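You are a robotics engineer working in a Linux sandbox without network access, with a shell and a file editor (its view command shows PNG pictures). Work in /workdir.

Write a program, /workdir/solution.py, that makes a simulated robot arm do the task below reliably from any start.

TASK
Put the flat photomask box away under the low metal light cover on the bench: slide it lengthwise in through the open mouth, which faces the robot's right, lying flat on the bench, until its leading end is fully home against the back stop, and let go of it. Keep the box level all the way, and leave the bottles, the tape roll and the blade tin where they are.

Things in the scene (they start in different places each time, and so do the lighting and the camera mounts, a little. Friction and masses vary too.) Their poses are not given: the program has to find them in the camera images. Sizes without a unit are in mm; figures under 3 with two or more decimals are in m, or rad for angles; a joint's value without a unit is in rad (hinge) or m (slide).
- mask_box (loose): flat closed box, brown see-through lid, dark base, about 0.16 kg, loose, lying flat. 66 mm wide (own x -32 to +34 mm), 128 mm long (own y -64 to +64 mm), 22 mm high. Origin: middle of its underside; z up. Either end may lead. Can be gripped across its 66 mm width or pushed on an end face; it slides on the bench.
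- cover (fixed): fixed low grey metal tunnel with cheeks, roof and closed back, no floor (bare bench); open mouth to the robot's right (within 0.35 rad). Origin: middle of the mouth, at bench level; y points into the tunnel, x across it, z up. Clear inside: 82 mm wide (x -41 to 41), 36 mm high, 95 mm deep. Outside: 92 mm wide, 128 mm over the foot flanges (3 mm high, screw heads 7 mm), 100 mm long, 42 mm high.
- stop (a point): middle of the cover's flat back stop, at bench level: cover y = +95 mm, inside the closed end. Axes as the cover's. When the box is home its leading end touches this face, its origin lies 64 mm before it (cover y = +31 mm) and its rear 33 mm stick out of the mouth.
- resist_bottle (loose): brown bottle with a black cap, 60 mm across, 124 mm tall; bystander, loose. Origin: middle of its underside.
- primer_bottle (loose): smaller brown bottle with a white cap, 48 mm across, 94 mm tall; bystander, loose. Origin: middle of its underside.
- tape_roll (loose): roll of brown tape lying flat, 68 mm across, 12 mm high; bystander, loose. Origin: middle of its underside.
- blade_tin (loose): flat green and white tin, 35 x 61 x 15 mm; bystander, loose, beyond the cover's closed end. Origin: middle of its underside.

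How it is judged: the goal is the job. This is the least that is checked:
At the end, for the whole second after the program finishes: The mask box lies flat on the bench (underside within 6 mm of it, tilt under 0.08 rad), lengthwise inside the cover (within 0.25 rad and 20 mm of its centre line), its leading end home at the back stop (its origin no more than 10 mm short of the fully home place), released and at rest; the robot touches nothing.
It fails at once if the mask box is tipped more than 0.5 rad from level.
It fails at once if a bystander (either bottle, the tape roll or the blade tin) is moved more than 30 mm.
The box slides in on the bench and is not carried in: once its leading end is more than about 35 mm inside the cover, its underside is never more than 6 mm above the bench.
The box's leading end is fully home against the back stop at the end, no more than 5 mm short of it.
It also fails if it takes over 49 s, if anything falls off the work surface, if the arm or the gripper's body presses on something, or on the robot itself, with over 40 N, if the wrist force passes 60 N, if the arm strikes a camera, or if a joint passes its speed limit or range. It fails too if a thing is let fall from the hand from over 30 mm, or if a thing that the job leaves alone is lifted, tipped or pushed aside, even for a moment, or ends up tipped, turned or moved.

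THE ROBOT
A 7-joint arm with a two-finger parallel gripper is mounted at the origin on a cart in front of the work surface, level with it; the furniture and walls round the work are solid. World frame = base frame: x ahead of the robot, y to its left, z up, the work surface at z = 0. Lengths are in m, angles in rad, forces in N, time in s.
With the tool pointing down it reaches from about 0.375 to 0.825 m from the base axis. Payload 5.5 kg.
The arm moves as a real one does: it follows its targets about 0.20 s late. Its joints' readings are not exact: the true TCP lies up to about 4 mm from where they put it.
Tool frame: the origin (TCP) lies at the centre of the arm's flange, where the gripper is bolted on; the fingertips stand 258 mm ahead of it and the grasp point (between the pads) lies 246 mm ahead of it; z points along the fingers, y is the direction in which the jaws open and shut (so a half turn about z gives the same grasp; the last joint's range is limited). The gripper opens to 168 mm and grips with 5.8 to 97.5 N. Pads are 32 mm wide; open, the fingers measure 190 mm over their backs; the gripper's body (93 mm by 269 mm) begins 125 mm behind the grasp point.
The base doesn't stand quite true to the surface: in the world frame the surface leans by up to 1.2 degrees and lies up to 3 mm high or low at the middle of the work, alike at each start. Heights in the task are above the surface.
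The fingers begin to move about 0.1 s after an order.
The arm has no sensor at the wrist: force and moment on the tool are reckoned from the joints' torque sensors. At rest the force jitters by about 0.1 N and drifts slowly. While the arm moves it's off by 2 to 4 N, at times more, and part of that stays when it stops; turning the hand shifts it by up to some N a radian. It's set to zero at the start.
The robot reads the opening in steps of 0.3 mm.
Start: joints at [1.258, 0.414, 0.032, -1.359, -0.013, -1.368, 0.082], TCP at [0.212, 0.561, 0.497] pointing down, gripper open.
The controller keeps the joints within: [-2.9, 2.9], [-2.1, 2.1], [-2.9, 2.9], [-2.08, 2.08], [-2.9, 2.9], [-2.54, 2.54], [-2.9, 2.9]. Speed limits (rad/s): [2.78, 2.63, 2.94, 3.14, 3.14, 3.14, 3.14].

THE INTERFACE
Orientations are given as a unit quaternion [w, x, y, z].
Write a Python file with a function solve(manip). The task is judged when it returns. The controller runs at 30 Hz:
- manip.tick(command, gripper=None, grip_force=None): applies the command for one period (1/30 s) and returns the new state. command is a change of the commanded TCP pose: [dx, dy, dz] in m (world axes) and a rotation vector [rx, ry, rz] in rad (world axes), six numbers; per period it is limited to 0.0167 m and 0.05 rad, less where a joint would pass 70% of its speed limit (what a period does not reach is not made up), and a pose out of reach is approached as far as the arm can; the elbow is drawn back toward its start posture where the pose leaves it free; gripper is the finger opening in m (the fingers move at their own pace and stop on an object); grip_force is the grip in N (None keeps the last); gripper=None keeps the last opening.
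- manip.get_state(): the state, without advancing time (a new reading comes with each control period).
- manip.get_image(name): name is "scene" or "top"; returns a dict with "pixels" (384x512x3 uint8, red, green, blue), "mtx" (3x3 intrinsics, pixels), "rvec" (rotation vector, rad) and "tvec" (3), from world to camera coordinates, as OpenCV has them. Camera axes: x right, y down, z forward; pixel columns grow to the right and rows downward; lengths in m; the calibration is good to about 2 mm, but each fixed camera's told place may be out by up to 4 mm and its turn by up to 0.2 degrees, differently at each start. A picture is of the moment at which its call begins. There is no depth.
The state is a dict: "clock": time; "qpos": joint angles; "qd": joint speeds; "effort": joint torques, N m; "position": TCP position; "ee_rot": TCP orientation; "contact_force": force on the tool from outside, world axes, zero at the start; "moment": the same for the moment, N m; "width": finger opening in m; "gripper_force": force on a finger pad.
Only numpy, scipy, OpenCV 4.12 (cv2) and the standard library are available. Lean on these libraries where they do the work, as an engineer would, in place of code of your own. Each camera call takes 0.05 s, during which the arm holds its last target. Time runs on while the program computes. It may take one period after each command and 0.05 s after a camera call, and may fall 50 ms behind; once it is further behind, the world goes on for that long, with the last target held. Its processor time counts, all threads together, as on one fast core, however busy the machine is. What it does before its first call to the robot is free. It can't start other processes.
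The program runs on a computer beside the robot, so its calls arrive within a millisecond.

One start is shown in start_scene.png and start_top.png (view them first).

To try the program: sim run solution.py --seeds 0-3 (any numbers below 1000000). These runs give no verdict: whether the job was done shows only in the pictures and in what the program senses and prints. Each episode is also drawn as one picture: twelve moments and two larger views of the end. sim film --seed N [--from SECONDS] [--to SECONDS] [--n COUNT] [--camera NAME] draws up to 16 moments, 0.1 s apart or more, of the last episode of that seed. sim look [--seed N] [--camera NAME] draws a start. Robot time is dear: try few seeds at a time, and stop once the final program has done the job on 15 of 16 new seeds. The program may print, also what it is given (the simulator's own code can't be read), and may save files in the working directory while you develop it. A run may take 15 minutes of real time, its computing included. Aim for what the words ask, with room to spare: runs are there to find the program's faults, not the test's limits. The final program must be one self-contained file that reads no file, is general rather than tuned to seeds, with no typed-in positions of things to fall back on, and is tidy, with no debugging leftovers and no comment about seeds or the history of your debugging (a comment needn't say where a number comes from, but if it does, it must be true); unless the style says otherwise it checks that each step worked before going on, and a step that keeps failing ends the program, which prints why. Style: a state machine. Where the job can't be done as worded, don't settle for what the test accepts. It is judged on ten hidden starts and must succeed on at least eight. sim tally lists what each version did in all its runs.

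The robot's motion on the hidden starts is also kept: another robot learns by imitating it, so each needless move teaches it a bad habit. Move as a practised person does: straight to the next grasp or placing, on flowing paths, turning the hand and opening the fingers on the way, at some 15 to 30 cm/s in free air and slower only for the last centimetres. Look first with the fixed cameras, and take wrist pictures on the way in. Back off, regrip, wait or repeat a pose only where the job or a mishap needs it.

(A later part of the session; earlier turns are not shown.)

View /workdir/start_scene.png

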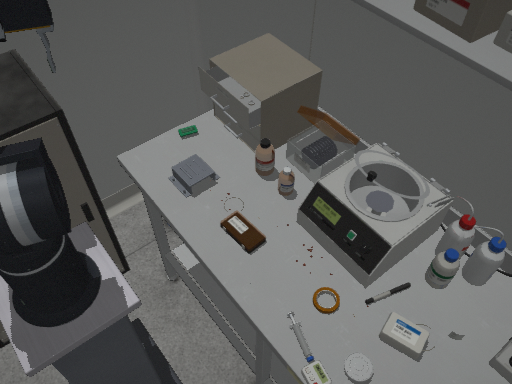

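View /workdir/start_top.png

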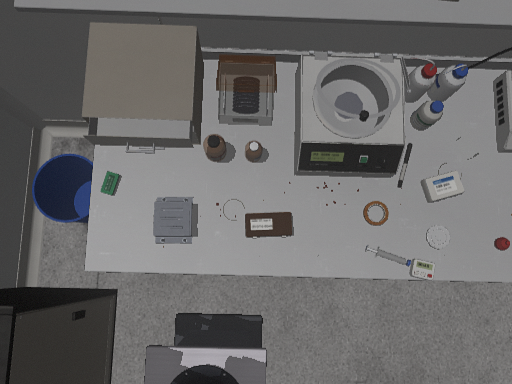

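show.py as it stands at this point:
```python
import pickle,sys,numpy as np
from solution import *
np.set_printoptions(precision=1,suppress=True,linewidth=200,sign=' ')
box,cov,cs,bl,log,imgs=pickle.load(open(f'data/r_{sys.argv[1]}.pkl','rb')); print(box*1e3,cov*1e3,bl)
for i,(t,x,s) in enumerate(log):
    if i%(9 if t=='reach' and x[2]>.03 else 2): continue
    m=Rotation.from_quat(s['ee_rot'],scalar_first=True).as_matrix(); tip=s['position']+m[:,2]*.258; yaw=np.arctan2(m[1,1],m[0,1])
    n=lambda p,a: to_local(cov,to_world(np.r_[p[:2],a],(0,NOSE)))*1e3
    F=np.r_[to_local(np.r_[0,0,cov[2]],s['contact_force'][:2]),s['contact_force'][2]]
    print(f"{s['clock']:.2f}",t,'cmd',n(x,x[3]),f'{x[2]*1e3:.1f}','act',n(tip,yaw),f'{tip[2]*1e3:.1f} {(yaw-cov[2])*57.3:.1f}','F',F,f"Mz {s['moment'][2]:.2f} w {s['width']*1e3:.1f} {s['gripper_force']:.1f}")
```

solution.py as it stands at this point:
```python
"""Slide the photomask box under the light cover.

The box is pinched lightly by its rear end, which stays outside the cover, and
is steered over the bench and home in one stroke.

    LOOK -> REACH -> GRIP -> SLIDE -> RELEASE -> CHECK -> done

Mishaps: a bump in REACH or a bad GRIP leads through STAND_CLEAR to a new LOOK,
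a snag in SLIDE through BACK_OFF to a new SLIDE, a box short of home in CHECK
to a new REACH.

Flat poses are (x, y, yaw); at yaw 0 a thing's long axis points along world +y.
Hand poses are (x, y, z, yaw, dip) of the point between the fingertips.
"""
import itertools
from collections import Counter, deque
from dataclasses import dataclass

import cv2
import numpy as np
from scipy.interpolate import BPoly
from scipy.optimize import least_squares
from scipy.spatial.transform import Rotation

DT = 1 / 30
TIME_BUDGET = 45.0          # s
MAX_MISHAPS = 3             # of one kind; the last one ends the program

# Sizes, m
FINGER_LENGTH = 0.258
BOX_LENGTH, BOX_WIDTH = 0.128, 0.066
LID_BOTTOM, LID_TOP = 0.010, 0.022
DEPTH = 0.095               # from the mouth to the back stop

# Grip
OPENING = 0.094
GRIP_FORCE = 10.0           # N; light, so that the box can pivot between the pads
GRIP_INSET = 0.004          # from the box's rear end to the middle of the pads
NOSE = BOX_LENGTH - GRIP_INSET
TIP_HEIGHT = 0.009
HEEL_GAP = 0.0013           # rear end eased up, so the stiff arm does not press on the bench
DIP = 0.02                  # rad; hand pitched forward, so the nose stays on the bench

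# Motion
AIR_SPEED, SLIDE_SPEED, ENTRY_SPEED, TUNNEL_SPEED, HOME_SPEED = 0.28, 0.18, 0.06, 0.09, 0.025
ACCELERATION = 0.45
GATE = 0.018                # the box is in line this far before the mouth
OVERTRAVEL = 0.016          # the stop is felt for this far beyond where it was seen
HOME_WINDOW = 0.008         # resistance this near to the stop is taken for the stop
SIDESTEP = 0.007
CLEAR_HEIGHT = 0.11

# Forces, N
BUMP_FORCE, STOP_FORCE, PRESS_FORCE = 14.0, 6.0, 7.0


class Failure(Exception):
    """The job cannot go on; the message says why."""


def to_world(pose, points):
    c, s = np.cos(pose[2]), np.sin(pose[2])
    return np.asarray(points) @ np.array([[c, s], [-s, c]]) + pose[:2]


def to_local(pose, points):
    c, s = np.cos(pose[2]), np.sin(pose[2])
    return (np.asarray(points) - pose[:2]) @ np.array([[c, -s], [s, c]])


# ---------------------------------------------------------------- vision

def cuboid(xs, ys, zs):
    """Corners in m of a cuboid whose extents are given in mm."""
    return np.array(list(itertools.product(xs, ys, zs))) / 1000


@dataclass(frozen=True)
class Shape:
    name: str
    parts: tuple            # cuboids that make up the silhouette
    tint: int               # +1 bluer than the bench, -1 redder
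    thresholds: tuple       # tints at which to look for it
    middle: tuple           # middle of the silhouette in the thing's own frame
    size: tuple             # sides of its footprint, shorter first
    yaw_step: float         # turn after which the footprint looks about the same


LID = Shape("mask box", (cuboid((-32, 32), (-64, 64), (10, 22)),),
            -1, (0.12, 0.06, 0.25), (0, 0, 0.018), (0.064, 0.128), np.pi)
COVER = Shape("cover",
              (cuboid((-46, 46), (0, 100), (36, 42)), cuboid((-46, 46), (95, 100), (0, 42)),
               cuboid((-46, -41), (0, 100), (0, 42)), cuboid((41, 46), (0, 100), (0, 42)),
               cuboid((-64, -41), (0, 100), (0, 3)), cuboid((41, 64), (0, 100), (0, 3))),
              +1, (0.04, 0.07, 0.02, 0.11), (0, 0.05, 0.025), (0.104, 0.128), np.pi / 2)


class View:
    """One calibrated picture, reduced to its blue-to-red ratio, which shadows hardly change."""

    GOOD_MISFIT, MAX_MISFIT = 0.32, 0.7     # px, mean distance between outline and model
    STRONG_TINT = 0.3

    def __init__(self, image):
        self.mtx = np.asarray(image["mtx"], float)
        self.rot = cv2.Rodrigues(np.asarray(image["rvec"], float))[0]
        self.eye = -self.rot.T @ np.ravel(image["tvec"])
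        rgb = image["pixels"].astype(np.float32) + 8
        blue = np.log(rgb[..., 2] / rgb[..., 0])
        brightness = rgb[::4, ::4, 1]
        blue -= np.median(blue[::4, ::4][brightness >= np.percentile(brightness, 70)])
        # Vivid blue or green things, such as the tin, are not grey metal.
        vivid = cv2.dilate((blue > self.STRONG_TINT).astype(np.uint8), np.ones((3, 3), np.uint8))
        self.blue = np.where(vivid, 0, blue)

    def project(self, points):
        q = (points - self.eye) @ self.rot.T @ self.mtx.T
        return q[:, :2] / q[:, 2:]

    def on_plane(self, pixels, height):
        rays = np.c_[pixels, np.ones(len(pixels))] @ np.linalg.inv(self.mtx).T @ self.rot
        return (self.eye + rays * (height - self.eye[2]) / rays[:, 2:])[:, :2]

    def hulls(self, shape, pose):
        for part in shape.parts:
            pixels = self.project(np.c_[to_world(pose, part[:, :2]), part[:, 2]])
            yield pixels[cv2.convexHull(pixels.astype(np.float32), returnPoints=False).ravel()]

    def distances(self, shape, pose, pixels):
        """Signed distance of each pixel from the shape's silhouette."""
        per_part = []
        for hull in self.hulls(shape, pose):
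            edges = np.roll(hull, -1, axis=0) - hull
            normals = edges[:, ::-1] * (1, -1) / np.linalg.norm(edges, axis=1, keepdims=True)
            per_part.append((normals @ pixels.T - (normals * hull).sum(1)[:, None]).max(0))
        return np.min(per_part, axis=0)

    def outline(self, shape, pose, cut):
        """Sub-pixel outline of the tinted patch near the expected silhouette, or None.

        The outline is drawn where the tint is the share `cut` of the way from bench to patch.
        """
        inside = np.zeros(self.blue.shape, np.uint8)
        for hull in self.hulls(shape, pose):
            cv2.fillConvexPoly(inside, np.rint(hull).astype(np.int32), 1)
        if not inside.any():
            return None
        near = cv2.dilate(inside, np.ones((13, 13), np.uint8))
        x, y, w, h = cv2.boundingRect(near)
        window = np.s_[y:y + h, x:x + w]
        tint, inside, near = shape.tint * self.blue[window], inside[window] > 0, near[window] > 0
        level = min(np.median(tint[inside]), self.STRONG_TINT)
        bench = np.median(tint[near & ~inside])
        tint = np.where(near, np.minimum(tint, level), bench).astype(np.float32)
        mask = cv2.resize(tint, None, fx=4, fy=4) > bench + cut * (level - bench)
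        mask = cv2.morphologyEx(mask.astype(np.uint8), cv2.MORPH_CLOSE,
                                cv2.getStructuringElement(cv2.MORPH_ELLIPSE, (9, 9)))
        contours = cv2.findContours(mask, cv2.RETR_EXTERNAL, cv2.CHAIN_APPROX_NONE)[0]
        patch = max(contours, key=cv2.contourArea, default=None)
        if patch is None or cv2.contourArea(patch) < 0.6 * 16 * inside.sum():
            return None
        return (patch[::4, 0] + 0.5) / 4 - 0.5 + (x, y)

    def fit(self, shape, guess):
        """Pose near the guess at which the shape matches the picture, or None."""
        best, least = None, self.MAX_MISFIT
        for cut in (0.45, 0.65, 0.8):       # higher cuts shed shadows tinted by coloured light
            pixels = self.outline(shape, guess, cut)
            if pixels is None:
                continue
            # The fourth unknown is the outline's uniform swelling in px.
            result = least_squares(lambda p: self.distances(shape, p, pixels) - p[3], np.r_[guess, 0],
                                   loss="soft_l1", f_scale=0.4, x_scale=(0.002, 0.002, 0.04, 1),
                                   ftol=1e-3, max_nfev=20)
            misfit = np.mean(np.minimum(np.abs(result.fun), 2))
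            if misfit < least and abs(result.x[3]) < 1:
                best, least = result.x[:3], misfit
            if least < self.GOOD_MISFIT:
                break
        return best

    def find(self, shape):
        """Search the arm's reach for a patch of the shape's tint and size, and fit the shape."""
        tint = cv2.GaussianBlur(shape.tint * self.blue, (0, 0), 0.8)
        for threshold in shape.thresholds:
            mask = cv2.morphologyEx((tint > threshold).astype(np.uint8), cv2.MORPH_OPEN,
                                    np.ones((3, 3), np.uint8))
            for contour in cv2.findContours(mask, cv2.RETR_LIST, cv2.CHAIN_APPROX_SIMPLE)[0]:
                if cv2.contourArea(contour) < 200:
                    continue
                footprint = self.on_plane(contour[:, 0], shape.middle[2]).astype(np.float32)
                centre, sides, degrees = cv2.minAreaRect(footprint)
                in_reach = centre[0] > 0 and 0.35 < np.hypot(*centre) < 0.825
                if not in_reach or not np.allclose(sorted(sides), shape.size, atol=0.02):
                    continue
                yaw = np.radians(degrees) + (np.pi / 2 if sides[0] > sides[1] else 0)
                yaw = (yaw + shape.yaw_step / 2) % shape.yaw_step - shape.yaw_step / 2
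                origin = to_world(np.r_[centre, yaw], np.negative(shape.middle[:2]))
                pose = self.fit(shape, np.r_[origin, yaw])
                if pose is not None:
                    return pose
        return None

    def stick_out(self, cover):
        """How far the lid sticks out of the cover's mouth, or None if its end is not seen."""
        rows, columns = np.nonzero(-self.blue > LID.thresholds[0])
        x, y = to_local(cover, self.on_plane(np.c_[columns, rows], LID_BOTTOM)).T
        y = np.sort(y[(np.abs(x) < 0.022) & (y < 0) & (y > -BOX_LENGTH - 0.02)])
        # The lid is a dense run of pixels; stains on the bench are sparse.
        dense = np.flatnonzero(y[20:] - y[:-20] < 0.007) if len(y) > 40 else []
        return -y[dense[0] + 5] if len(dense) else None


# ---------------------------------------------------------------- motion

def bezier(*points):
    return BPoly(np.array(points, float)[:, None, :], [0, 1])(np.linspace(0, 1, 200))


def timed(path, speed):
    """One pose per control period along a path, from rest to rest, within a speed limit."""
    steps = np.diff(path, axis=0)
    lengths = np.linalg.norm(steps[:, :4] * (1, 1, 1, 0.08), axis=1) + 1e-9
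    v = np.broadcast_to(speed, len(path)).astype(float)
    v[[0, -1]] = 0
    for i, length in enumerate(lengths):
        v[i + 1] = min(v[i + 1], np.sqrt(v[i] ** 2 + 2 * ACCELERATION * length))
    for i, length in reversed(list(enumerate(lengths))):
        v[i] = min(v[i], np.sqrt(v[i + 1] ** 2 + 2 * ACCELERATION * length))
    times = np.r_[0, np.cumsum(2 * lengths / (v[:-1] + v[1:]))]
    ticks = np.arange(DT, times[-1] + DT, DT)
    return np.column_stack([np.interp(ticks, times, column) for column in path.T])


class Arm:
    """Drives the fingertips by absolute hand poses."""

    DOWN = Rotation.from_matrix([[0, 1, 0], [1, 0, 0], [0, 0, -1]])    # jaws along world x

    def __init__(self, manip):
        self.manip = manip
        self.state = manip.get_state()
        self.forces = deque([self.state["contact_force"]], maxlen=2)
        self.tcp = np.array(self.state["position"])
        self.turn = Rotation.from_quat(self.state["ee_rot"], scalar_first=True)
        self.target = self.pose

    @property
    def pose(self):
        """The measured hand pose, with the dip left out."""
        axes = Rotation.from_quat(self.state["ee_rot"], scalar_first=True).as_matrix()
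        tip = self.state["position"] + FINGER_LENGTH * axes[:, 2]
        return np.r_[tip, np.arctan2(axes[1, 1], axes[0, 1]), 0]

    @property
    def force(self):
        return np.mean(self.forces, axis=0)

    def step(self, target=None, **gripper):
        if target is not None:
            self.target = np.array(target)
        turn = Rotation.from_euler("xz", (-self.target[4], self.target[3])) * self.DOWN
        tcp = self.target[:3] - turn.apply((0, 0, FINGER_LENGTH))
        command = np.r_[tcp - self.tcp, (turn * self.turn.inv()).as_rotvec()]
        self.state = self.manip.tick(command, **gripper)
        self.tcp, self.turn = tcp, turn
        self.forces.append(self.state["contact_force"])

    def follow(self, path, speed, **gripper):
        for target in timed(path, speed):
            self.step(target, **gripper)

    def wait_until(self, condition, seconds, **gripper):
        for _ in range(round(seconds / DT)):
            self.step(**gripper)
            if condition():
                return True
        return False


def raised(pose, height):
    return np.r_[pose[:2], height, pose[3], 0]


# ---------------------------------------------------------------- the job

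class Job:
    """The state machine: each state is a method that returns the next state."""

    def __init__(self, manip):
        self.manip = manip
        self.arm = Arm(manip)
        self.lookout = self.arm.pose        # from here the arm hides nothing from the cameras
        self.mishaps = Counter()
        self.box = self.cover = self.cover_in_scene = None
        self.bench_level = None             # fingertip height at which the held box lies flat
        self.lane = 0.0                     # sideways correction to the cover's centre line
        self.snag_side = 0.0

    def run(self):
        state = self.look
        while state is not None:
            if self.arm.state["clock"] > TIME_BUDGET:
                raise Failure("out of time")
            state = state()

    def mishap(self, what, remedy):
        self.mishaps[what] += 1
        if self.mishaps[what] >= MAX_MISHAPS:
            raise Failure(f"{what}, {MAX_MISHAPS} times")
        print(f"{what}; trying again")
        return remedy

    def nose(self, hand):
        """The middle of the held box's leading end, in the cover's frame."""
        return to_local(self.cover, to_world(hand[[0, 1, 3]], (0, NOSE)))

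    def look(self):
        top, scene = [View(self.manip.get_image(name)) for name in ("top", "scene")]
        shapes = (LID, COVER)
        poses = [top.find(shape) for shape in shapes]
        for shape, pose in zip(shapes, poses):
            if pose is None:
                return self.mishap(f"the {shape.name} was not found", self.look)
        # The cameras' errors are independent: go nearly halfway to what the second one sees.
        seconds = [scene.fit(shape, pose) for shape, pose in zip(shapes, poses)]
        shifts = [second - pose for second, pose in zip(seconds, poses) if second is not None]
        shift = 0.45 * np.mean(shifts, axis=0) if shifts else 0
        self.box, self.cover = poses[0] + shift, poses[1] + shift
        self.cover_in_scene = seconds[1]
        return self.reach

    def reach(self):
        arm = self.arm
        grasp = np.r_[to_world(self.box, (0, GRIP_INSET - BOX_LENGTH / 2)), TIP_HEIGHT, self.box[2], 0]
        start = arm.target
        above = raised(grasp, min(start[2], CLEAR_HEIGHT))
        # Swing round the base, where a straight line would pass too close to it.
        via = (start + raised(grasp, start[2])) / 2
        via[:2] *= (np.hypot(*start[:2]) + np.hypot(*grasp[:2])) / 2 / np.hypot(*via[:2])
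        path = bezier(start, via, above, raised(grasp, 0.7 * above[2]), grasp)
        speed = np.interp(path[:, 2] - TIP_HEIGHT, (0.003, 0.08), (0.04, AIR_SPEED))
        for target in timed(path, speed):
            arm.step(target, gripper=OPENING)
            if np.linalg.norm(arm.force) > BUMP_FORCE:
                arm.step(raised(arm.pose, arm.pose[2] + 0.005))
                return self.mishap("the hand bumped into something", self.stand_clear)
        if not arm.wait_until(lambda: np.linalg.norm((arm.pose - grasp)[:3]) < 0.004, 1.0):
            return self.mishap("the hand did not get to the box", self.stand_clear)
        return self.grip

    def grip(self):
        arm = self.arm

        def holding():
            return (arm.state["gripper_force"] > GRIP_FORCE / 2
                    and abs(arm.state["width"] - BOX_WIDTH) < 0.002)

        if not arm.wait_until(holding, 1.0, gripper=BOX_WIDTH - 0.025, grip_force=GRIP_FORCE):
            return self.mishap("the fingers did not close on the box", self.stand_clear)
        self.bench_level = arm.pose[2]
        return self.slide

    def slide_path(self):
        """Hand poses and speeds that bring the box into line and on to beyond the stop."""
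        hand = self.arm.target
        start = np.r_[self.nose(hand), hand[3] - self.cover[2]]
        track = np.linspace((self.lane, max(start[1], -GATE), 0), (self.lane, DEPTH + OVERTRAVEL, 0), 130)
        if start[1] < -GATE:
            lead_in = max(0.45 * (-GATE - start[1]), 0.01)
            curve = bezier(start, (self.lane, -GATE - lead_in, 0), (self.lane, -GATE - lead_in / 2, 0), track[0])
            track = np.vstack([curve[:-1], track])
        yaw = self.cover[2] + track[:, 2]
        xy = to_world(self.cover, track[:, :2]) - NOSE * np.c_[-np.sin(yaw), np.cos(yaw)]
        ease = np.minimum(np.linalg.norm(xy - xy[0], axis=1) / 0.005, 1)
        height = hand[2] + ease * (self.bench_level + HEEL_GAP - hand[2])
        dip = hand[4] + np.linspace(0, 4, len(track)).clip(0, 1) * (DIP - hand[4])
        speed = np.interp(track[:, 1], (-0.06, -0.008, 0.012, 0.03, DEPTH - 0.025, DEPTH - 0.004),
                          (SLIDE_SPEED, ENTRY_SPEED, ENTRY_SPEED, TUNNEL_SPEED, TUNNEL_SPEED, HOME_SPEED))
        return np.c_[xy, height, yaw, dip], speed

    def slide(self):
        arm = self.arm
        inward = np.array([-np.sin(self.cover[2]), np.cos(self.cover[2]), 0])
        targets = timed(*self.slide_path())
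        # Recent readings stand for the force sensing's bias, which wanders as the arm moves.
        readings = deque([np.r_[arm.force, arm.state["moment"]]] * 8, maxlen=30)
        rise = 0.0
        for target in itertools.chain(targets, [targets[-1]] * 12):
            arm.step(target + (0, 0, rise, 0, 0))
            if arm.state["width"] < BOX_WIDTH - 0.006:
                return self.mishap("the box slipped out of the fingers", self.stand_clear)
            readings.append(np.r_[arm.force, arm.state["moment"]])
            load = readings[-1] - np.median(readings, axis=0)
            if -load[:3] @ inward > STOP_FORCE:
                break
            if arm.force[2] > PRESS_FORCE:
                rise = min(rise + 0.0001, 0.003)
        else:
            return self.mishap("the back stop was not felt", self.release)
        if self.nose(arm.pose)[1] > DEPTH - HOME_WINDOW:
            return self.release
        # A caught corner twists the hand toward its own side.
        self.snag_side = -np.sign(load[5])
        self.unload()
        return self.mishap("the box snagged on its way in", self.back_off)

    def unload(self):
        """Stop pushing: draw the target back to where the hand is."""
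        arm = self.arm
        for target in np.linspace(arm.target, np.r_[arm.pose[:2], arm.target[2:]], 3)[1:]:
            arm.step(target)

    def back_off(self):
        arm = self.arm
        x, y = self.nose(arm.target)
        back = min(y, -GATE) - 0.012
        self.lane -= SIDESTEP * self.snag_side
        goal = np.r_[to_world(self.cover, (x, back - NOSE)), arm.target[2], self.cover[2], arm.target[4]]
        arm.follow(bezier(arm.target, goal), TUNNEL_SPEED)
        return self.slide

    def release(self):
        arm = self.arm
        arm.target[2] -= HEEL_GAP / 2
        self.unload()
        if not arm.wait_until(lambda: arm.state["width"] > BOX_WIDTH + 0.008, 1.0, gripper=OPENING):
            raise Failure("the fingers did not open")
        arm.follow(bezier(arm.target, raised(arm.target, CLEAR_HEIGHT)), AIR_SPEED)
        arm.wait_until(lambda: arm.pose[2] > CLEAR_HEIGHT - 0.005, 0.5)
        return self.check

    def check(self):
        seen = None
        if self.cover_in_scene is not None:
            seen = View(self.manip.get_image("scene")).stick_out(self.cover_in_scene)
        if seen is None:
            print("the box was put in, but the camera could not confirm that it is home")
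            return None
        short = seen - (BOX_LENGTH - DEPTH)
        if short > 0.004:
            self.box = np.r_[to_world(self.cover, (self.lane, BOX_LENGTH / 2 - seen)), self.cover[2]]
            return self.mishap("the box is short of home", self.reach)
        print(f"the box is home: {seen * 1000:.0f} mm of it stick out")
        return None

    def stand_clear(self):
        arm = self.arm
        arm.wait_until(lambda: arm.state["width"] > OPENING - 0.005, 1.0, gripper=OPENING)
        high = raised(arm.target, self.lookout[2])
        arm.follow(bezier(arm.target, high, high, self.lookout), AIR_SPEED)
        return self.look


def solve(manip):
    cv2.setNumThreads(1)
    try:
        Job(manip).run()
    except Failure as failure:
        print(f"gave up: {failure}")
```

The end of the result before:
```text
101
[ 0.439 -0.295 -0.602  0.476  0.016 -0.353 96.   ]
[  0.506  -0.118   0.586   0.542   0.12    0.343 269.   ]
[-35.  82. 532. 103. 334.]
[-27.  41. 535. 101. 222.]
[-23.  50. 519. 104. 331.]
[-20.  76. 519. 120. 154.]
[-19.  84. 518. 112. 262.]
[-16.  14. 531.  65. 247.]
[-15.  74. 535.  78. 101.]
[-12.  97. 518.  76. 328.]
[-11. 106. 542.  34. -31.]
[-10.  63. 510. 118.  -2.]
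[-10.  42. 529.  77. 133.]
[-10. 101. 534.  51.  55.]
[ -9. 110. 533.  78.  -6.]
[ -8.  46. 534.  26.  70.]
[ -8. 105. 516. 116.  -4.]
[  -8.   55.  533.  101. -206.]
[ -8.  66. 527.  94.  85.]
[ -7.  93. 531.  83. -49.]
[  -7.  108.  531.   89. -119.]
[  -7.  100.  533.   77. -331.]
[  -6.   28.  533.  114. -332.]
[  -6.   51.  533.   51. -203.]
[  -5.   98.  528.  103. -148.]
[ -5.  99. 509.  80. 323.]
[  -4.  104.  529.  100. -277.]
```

```bash
cd /workdir; cat > t10.py <<'E'
import pickle,numpy as np,cv2
from solution import *
np.set_printoptions(precision=1,suppress=True)
out=pickle.load(open('data/dist.pkl','rb')); ims=[]
F=[(.66,.042,.23),(.66,.29,.23),(.66,.29,.156),(.66,.042,.156),(.66,.042,.23)]; H=[(.636,.132,.182),(.636,.203,.182)]
for s in (1,11,12,15,20,23,24,25,29):
    d=pickle.load(open(f'data/s{s}.pkl','rb')); v=View(d['top']); c=v.find(COVER)
    if s in out: print(s,(out[s][3:6]-c)*1e3)
    row=[]
    for n in('top','scene'):
        v=View(d[n]); o=v.project(np.array([[.66,.165,.19]]))[0].astype(int)-(60,40)
        im=cv2.resize(d[n]['pixels'][o[1]:o[1]+80,o[0]:o[0]+120,::-1],None,fx=4,fy=4,interpolation=cv2.INTER_CUBIC); im=cv2.convertScaleAbs(im,alpha=1.4)
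        for p in F+H: cv2.circle(im,tuple(((v.project(np.array([p]))[0]-o+.5)*4).astype(int).tolist()),3,(0,0,255),-1)
        row.append(im)
    ims.append(np.hstack(row))
d=pickle.load(open('data/s0.pkl','rb'))
ims.append(np.hstack([cv2.resize(d['top']['pixels'][110:190,290:410,::-1],None,fx=4,fy=4),cv2.resize(d['scene']['pixels'][170:290,270:450,::-1],None,fx=8/3,fy=8/3)]))
cv2.imwrite('v.png',np.vstack([np.hstack(ims[i:i+2]) for i in range(0,10,2)]))
E
python3 t10.py
```

View /workdir/v.png

```text
11 [14.6  6.7 -4. ]
12 [ 5.4  3.7 -2. ]
15 [11.1  9.8 -2.5]
20 [2.6 3.3 1.9]
23 [ 5.2  1.4 -2. ]
24 [ 4.9  1.8 -4. ]
25 [10.4 -2.1 -7.8]
29 [ 5.   5.5 -5.8]
```

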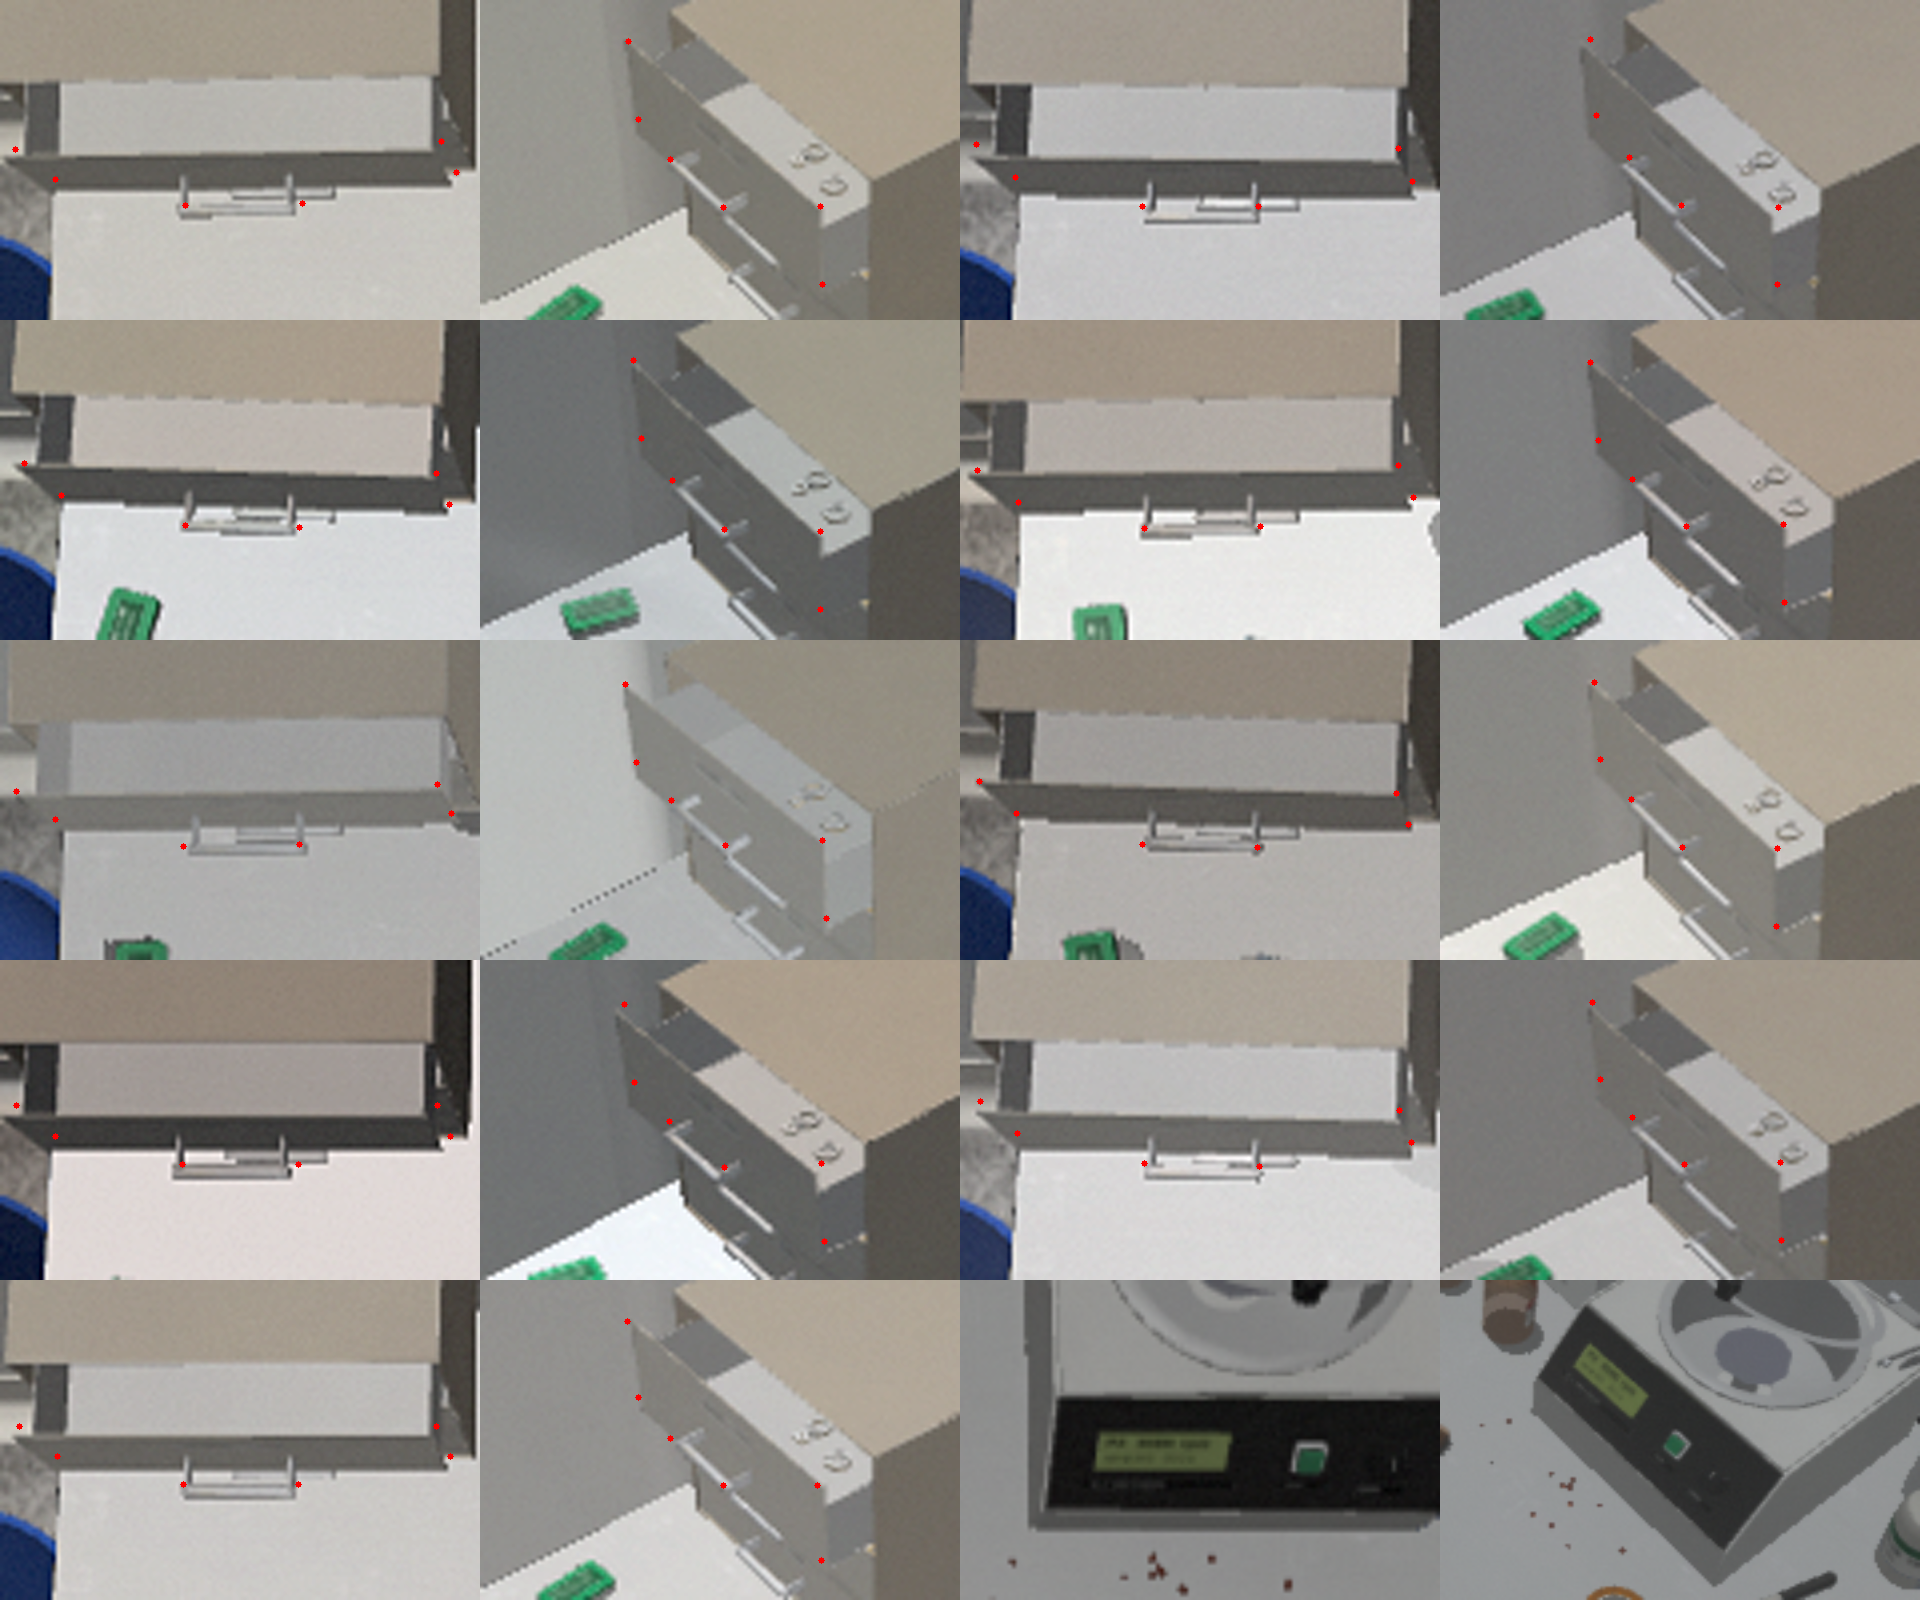

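```bash
cd /workdir; python3 - <<'E'
s=open('solution.py').read()
def rep(a,b):
    global s
    assert s.count(a)==1,a
    s=s.replace(a,b)
i=s.index('The box is pinched'); j=s.index('Flat poses are')
s=s[:i]+'''The box is pinched lightly by its rear end, which stays outside the cover, and
is steered over the bench and home in one stroke. Where the wide gripper body
would meet the open drawer behind the cover, the stroke ends early; the hand
lets go, turns edge-on and pushes the box the rest of the way.

    LOOK -> REACH -> GRIP -> SLIDE -> RELEASE -------------> WITHDRAW -> CHECK
                                   -> CHANGE_HOLD -> PUSH ->

Mishaps: a bump in REACH or a bad GRIP leads through STAND_CLEAR to a new LOOK,
a snag in SLIDE through BACK_OFF to a new SLIDE, a box short of home in CHECK
through GET_BEHIND to a PUSH.

'''+s[j:]
rep('''FINGER_LENGTH = 0.258
''','''FINGER_LENGTH, FINGER_THICKNESS = 0.258, 0.011
BODY_MIDDLE = (0, 0, -0.1975)               # gripper body, from the fingertips in tool axes
BODY_HALF = (0.0465, 0.1345, 0.0605)
''')
rep("LID_BOTTOM, LID_TOP = 0.010, 0.022","LID_RIM = 0.013             # height down to which the box looks brown")
rep('''# Grip
''','''# Fixed furniture: points on the front and the handle of the open drawer at the
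# back of the bench, triangulated with the two cameras.
DRAWER = np.vstack([np.linspace((0.656, 0.040, z), (0.656, 0.292, z), 43) for z in (0.156, 0.232)]
                   + [np.linspace((0.628, 0.129, 0.182), (0.628, 0.207, 0.182), 14)])
DRAWER_MARGIN = 0.009

# Grip
''')
rep("NOSE = BOX_LENGTH - GRIP_INSET\n","""HELD_NOSE = BOX_LENGTH - GRIP_INSET         # from the hand to the box's leading end
PUSHED_NOSE = BOX_LENGTH + FINGER_THICKNESS
TURN_ROOM = 0.030           # from the box's rear end to the hand while it turns
""")
rep("""AIR_SPEED, SLIDE_SPEED, ENTRY_SPEED, TUNNEL_SPEED, HOME_SPEED = 0.28, 0.18, 0.06, 0.09, 0.025
ACCELERATION = 0.45
""","""AIR_SPEED, SLIDE_SPEED, TUNNEL_SPEED, ENTRY_SPEED, HOME_SPEED = 0.28, 0.18, 0.09, 0.05, 0.02
TURN_SPEED = 1.35           # rad/s
ACCELERATION = 0.45
""")
rep("HOME_WINDOW = 0.008 ","HOME_WINDOW = 0.020 ")
i=s.index("        rows, columns = np.nonzero"); j=s.index("# ---------------------------------------------------------------- motion")
s=s[:i]+'''        rows, columns = np.nonzero(-self.blue > LID.thresholds[0])
        x, y = to_local(cover, self.on_plane(np.c_[columns, rows], LID_RIM)).T
        y = np.sort(y[(np.abs(x) < 0.022) & (y < 0) & (y > -BOX_LENGTH - 0.02)])
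        # The lid is a dense run of pixels; stains on the bench are sparse.
        dense = np.flatnonzero(y[20:] - y[:-20] < 0.007) if len(y) > 40 else []
        return -y[dense[0] + 2] if len(dense) else None


'''+s[j:]
rep('''    v = np.broadcast_to(speed, len(path)).astype(float)
''','''    turn_limit = TURN_SPEED * lengths / (np.abs(steps[:, 3]) + 1e-12)
    v = np.minimum(speed, np.r_[turn_limit, 0])
''')
rep("    v[[0, -1]] = 0\n","    v[0] = 0\n")
rep('''class Arm:
    """Drives the fingertips by absolute hand poses."""

    DOWN = Rotation.from_matrix([[0, 1, 0], [1, 0, 0], [0, 0, -1]])    # jaws along world x
''','''def orientation(hand):
    """Tool orientation for one hand pose or many; at yaw 0 the jaws open along world x."""
    down = Rotation.from_matrix([[0, 1, 0], [1, 0, 0], [0, 0, -1]])
    return Rotation.from_euler("xz", hand[..., [4, 3]] * (-1, 1)) * down


def clears_drawer(path):
    in_tool_axes = (DRAWER - path[:, None, :3]) @ orientation(path).as_matrix()
    outside = np.maximum(np.abs(in_tool_axes - BODY_MIDDLE) - BODY_HALF, 0)
    return np.linalg.norm(outside, axis=2).min() > DRAWER_MARGIN


def raised(pose, height):
    return np.r_[pose[:2], height, pose[3], 0]


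class Arm:
    """Drives the fingertips by absolute hand poses."""
''')
rep('''def raised(pose, height):
    return np.r_[pose[:2], height, pose[3], 0]


# ---''','# ---')
rep('Rotation.from_euler("xz", (-self.target[4], self.target[3])) * self.DOWN','orientation(self.target)')
rep('''    def wait_until(''','''    def stop_pushing(self, **gripper):
        """Draw the target, which runs ahead of the hand, back to where the hand is."""
        goal = np.r_[self.pose[:2], self.target[2:]]
        steps = int(np.linalg.norm(goal - self.target) / 0.010) + 1
        for target in np.linspace(self.target, goal, steps + 1)[1:]:
            self.step(target, **gripper)

    def wait_until(''')
i=s.index("        self.bench_level = None"); j=s.index("    def run(")
s=s[:i]+'''        self.hold_to = None                 # how far into the cover the held box can be taken
        self.bench_level = None             # fingertip height at which the held box lies flat
        self.lane = 0.0                     # sideways correction to the cover's centre line
        self.rear = None                    # cover y of the box's rear end before a push

'''+s[j:]
i=s.index("    def nose("); j=s.index("    def look(")
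s=s[:i]+'''    # Geometry and paths

    def in_lane(self, y, turn=0.0):
        """Hand pose on the line into the cover, at cover y."""
        return np.r_[to_world(self.cover, (self.lane, y)), TIP_HEIGHT, self.cover[2] + turn, 0]

    def held_nose(self, hand):
        """The middle of the held box's leading end, in the cover's frame."""
        return to_local(self.cover, to_world(hand[[0, 1, 3]], (0, HELD_NOSE)))

    def holding_limit(self):
        """Cover y that the held box's nose can reach with the gripper clear of the drawer."""
        approach = np.linspace(self.in_lane(-0.25), self.in_lane(DEPTH - HELD_NOSE + 0.003), 60)
        approach[:, 4] = np.linspace(0, DIP, len(approach))
        if clears_drawer(approach):
            return DEPTH + OVERTRAVEL
        for nose in np.arange(DEPTH / 2, -0.08, -0.005):
            hold = np.linspace(approach[0], self.in_lane(nose - HELD_NOSE) + (0, 0, 0, 0, DIP), 12)
            behind = nose - BOX_LENGTH - TURN_ROOM
            turn = np.linspace(self.in_lane(behind), self.in_lane(behind, -np.pi / 2), 20)
            if clears_drawer(np.vstack([hold, turn])):
                return nose
        raise Failure("the drawer leaves the gripper no room in front of the cover")

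    @staticmethod
    def insertion_speed(nose_y):
        """Slow where the box may meet something: at the mouth and at the stop."""
        return np.interp(nose_y, (-0.06, -0.008, 0.012, 0.03, DEPTH - 0.028, DEPTH - 0.005),
                         (SLIDE_SPEED, ENTRY_SPEED, ENTRY_SPEED, TUNNEL_SPEED, TUNNEL_SPEED, HOME_SPEED))

    def slide_path(self):
        """Hand poses and speeds that steer the held box into line and on into the cover."""
        hand = self.arm.target
        start = np.r_[self.held_nose(hand), hand[3] - self.cover[2]]
        gate = min(-GATE, self.hold_to - 0.005)
        lead_in = max(0.45 * (gate - start[1]), 0.01)
        curve = bezier(start, *[(self.lane, gate - share * lead_in, 0) for share in (1, 0.5, 0)])
        track = np.vstack([curve[:-1], np.linspace(curve[-1], (self.lane, self.hold_to, 0), 130)])
        yaw = self.cover[2] + track[:, 2]
        xy = to_world(self.cover, track[:, :2]) - HELD_NOSE * np.c_[-np.sin(yaw), np.cos(yaw)]
        height = np.full(len(track), self.bench_level + HEEL_GAP)
        dip = np.interp(np.arange(len(track)), (0, 60), (hand[4], DIP))
        return np.c_[xy, height, yaw, dip], self.insertion_speed(track[:, 1])

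    def drive_in(self, targets):
        """Follow the targets until something resists; return that force and moment, or None."""
        arm = self.arm
        inward = np.array([-np.sin(self.cover[2]), np.cos(self.cover[2]), 0])
        # Recent readings stand for the force sensing's bias, which wanders as the arm moves.
        readings = deque([np.r_[arm.force, arm.state["moment"]]] * 8, maxlen=30)
        rise = 0.0
        for target in targets:
            arm.step(target + (0, 0, rise, 0, 0))
            readings.append(np.r_[arm.force, arm.state["moment"]])
            load = readings[-1] - np.median(readings, axis=0)
            if -load[:3] @ inward > STOP_FORCE:
                return load
            if arm.force[2] > PRESS_FORCE:
                rise = min(rise + 0.00005, 0.002)
        return None

    def open_fingers(self):
        arm = self.arm
        if not arm.wait_until(lambda: arm.state["width"] > BOX_WIDTH + 0.006, 1.0, gripper=OPENING):
            raise Failure("the fingers did not open")

    # States

'''+s[j:]
rep('''        self.cover_in_scene = seconds[1]
''','''        self.cover_in_scene = seconds[1]
        self.hold_to = self.holding_limit()
''')
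rep('''        if not arm.wait_until(holding, 1.0,''','''        # Stop sinking before the pads bite, or they would press the box on the bench.
        arm.target[2] += HEEL_GAP
        if not arm.wait_until(holding, 1.0,''')
i=s.index('''    def slide_path(self):
        """Hand poses and speeds that bring'''); j=s.index("    def stand_clear(")
s=s[:i]+'''    def slide(self):
        arm = self.arm
        load = self.drive_in(timed(*self.slide_path()))
        if arm.state["width"] < BOX_WIDTH - 0.006:
            return self.mishap("the box slipped out of the fingers", self.stand_clear)
        if load is None:
            return self.change_hold if self.hold_to < DEPTH else self.release
        if self.held_nose(arm.pose)[1] > DEPTH - HOME_WINDOW:
            return self.release
        arm.stop_pushing()
        # A caught corner twists the hand toward its own side: step the other way.
        self.lane += SIDESTEP * np.sign(load[5])
        return self.mishap("the box snagged on its way in", self.back_off)

    def back_off(self):
        arm = self.arm
        x, y = self.held_nose(arm.target)
        goal = arm.target.copy()
        goal[:2] = to_world(self.cover, (x, min(y, -GATE) - 0.012 - HELD_NOSE))
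        arm.follow(bezier(arm.target, goal), TUNNEL_SPEED)
        return self.slide

    def release(self):
        self.arm.stop_pushing(gripper=OPENING)
        self.open_fingers()
        return self.withdraw

    def change_hold(self):
        arm = self.arm
        arm.wait_until(lambda: self.held_nose(arm.pose)[1] > self.hold_to - 0.004, 0.5)
        self.open_fingers()
        self.rear = self.hold_to - BOX_LENGTH
        behind = self.rear - TURN_ROOM
        arm.follow(bezier(arm.target, self.in_lane(behind)), SLIDE_SPEED)
        if not arm.wait_until(lambda: to_local(self.cover, arm.pose[:2])[1] < behind + 0.007, 0.5):
            raise Failure("the hand did not get behind the box")
        arm.step(gripper=0.0)
        return self.push

    def push(self):
        arm = self.arm
        edge_on = -np.pi / 2
        near = self.rear - FINGER_THICKNESS - 0.007
        turned = self.in_lane(self.rear - TURN_ROOM, edge_on)
        line = np.linspace(self.in_lane(near, edge_on),
                           self.in_lane(DEPTH + OVERTRAVEL - PUSHED_NOSE, edge_on), 130)
        path = np.vstack([bezier(arm.target, turned, turned, line[0])[:-1], line])
        y = to_local(self.cover, path[:, :2])[:, 1]
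        meeting = np.interp(y, (near - 0.010, near, near + 0.010, near + 0.030),
                            (SLIDE_SPEED, ENTRY_SPEED, ENTRY_SPEED, SLIDE_SPEED))
        turning = y < near - 0.003
        load = self.drive_in(timed(path, np.where(turning, meeting,
                                                  np.minimum(meeting, self.insertion_speed(y + PUSHED_NOSE)))))
        arm.stop_pushing()
        if load is None or to_local(self.cover, arm.pose[:2])[1] + PUSHED_NOSE < DEPTH - HOME_WINDOW:
            return self.mishap("the push did not end at the back stop", self.withdraw)
        return self.withdraw

    def withdraw(self):
        arm = self.arm
        off_the_box = arm.target - np.r_[to_world((0, 0, self.cover[2]), (0, 0.006)), 0, 0, 0]
        arm.follow(bezier(arm.target, off_the_box, off_the_box, raised(off_the_box, CLEAR_HEIGHT)), AIR_SPEED)
        arm.wait_until(lambda: arm.pose[2] > CLEAR_HEIGHT - 0.005, 0.5)
        return self.check

    def check(self):
        seen = None
        if self.cover_in_scene is not None:
            seen = View(self.manip.get_image("scene")).stick_out(self.cover_in_scene)
        if seen is None:
            raise Failure("the camera could not confirm that the box is home")
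        if seen > BOX_LENGTH - DEPTH + 0.003:
            self.rear = -seen
            return self.mishap("the box is short of home", self.get_behind)
        print(f"the box is home: {seen * 1000:.0f} mm of it stick out")
        return None

    def get_behind(self):
        arm = self.arm
        goal = self.in_lane(self.rear - TURN_ROOM, -np.pi / 2)
        above = raised(goal, CLEAR_HEIGHT)
        arm.follow(bezier(arm.target, above), AIR_SPEED, gripper=0.0)
        arm.follow(bezier(above, goal), SLIDE_SPEED)
        return self.push

'''+s[j:]
open('solution.py','w').write(s)
E
sed -i 's/(0,NOSE)))\*1e3/(0,HELD_NOSE)))*1e3 if t in("reach","grip","slide","release","back_off") else to_local(cov,p[:2])*1e3/' show.py
cat > t11.py <<'E'
import pickle,time,numpy as np
from solution import *
import solution
out=pickle.load(open('data/dist.pkl','rb')); r=[]
class M:
    def get_state(s): return dict(contact_force=np.zeros(3),position=np.array([.2123,.5612,.496]),ee_rot=np.array([0,.8228,.5684,0]))
for s,o in out.items():
    j=Job(M()); o=o[:6]-np.array([.007,.004,0]*2); j.box,j.cover=o[:3],o[3:]
    t=time.process_time(); j.hold_to=j.holding_limit(); t=time.process_time()-t
    j.arm.target=np.r_[to_world(j.box,(0,-.06)),.009,j.box[2],0]; j.bench_level=.009
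    p,v=j.slide_path(); T=timed(p,v); ok=clears_drawer(p[:-18] if j.hold_to>DEPTH else p)
    if j.hold_to<DEPTH:
        ok=ok,clears_drawer(np.linspace(j.in_lane(-.2,-np.pi/2),j.in_lane(-.03,-np.pi/2),30))
    r.append((round(j.hold_to*1e3),s,ok,round(t,3),np.round(j.cover*1e3),round(j.held_nose(j.arm.target)[1]*1e3),np.hypot(*p[:,:2].T).min().round(3),len(T)/30))
r.sort(key=lambda x:x[:2])
for x in r:
    if x[0]<95 or not x[2]: print(x)
print(min(x[6] for x in r))
d=pickle.load(open('data/s0.pkl','rb'))
P=[d[n]['mtx']@np.c_[cv2.Rodrigues(d[n]['rvec'])[0],d[n]['tvec']] for n in('top','scene')]
X=cv2.triangulatePoints(*P,np.array([97/4+289.5,118/4+109.5]),np.array([150*3/8+269.5,25*3/8+169.5])).ravel();print('coater panel top',X[:3]/X[3])
E
python3 t11.py
```

```text
(-42, 50, (np.True_, np.True_), 0.021, array([512., 100., 331.]), -192, np.float64(0.514), 1.7666666666666666)
(-42, 78, (np.True_, np.True_), 0.02, array([492., 112., 235.]), -240, np.float64(0.512), 1.8)
(-42, 84, (np.True_, np.True_), 0.022, array([511., 108., 262.]), -203, np.float64(0.489), 1.7666666666666666)
(-37, 76, (np.True_, np.True_), 0.02, array([512., 116., 154.]), -289, np.float64(0.538), 1.9666666666666666)
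(-37, 82, (np.True_, np.True_), 0.022, array([525.,  99., 334.]), -153, np.float64(0.485), 1.6666666666666667)
(-32, 70, (np.True_, np.True_), 0.016, array([498.,  85., 320.]), -253, np.float64(0.526), 1.9333333333333333)
(-22, 41, (np.True_, np.True_), 0.015, array([528.,  97., 222.]), -253, np.float64(0.562), 1.9)
(-22, 99, (np.True_, np.True_), 0.022, array([502.,  76., 323.]), -190, np.float64(0.541), 1.6666666666666667)
(-17, 97, (np.True_, np.True_), 0.02, array([511.,  72., 328.]), -160, np.float64(0.466), 1.8)
(-2, 45, (np.True_, np.True_), 0.012, array([506.,  74., 213.]), -160, np.float64(0.522), 1.6333333333333333)
(-2, 66, (np.True_, np.True_), 0.018, array([520.,  90.,  85.]), -176, np.float64(0.502), 1.7)
(3, 37, (np.True_, np.True_), 0.012, array([509.,  81., 141.]), -246, np.float64(0.504), 2.2333333333333334)
(3, 96, (np.True_, np.True_), 0.016, array([518., 102., -13.]), -218, np.float64(0.517), 1.8)
(3, 107, (np.True_, np.True_), 0.016, array([512.,  76., 158.]), -280, np.float64(0.533), 2.2666666666666666)
(8, 14, (np.True_, np.True_), 0.011, array([524.,  61., 247.]), -177, np.float64(0.555), 1.9666666666666666)
(8, 73, (np.True_, np.True_), 0.012, array([507.,  48., 332.]), -257, np.float64(0.548), 2.6333333333333333)
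(13, 42, (np.True_, np.True_), 0.009, array([522.,  73., 133.]), -120, np.float64(0.499), 1.7333333333333334)
(18, 74, (np.True_, np.True_), 0.009, array([528.,  74., 101.]), -212, np.float64(0.54), 2.2333333333333334)
(28, 93, (np.True_, np.True_), 0.009, array([524.,  79., -49.]), -298, np.float64(0.52), 2.8)
(28, 98, (np.True_, np.True_), 0.009, array([ 521.,   99., -148.]), -292, np.float64(0.497), 2.7333333333333334)
(28, 110, (np.True_, np.True_), 0.007, array([526.,  74.,  -6.]), -157, np.float64(0.508), 2.066666666666667)
(33, 55, (np.True_, np.True_), 0.005, array([ 526.,   97., -206.]), -235, np.float64(0.496), 2.433333333333333)
(33, 108, (np.True_, np.True_), 0.006, array([ 524.,   85., -119.]), -322, np.float64(0.51), 2.9)
(48, 13, (np.True_, np.True_), 0.003, array([ 516.,  113., -168.]), -196, np.float64(0.439), 2.5)
(48, 15, (np.True_, np.True_), 0.003, array([ 516.,  109., -321.]), -306, np.float64(0.461), 3.1333333333333333)
(48, 17, (np.True_, np.True_), 0.003, array([516.,  34., -96.]), -213, np.float64(0.51), 2.566666666666667)
(48, 21, (np.True_, np.True_), 0.004, array([ 511.,   83., -292.]), -152, np.float64(0.468), 2.2)
(48, 23, (np.True_, np.True_), 0.003, array([ 512.,   79., -280.]), -175, np.float64(0.473), 2.3333333333333335)
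(48, 27, (np.True_, np.True_), 0.004, array([ 512.,   52., -126.]), -153, np.float64(0.502), 2.2)
(48, 28, (np.True_, np.True_), 0.003, array([ 526.,  110., -332.]), -317, np.float64(0.469), 3.033333333333333)
(48, 31, (np.True_, np.True_), 0.002, array([530.,  20., -26.]), -258, np.float64(0.531), 2.8)
(48, 40, (np.True_, np.True_), 0.003, array([ 518.,   99., -311.]), -167, np.float64(0.471), 2.3333333333333335)
(48, 46, (np.True_, np.True_), 0.003, array([527.,  22.,  70.]), -245, np.float64(0.535), 2.7333333333333334)
(48, 47, (np.True_, np.True_), 0.002, array([ 516.,  105., -282.]), -284, np.float64(0.472), 3.0)
(48, 51, (np.True_, np.True_), 0.002, array([ 526.,   47., -203.]), -258, np.float64(0.506), 2.7666666666666666)
(48, 57, (np.True_, np.True_), 0.003, array([ 516.,   71., -113.]), -280, np.float64(0.504), 2.8666666666666667)
(48, 61, (np.True_, np.True_), 0.003, array([495.,  95., 139.]), -159, np.float64(0.506), 2.2666666666666666)
(48, 63, (np.True_, np.True_), 0.002, array([503., 114.,  -2.]), -326, np.float64(0.502), 3.2)
(48, 64, (np.True_, np.True_), 0.002, array([ 520.,   76., -129.]), -299, np.float64(0.506), 3.0)
(48, 68, (np.True_, np.True_), 0.003, array([496., 108.,  84.]), -217, np.float64(0.503), 2.566666666666667)
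(48, 69, (np.True_, np.True_), 0.002, array([498.,  81., 161.]), -159, np.float64(0.497), 2.433333333333333)
(48, 77, (np.True_, np.True_), 0.002, array([ 514.,   77., -120.]), -251, np.float64(0.501), 2.7666666666666666)
(48, 80, (np.True_, np.True_), 0.003, array([517.,  19.,  52.]), -218, np.float64(0.524), 2.6)
(48, 95, (np.True_, np.True_), 0.004, array([502., 108., -85.]), -274, np.float64(0.491), 2.8333333333333335)
(48, 100, (np.True_, np.True_), 0.004, array([ 526.,   73., -331.]), -226, np.float64(0.48), 2.7)
(48, 101, (np.True_, np.True_), 0.004, array([527.,  47.,  55.]), -130, np.float64(0.489), 2.3333333333333335)
(48, 104, (np.True_, np.True_), 0.004, array([ 522.,   96., -277.]), -206, np.float64(0.479), 2.5)
(48, 105, (np.True_, np.True_), 0.004, array([509., 112.,  -4.]), -317, np.float64(0.509), 3.1333333333333333)
(48, 106, (np.True_, np.True_), 0.004, array([535.,  30., -31.]), -239, np.float64(0.535), 2.7)
0.436
coater panel top [ 0.68348411 -0.23018625  0.1413837 ]
```

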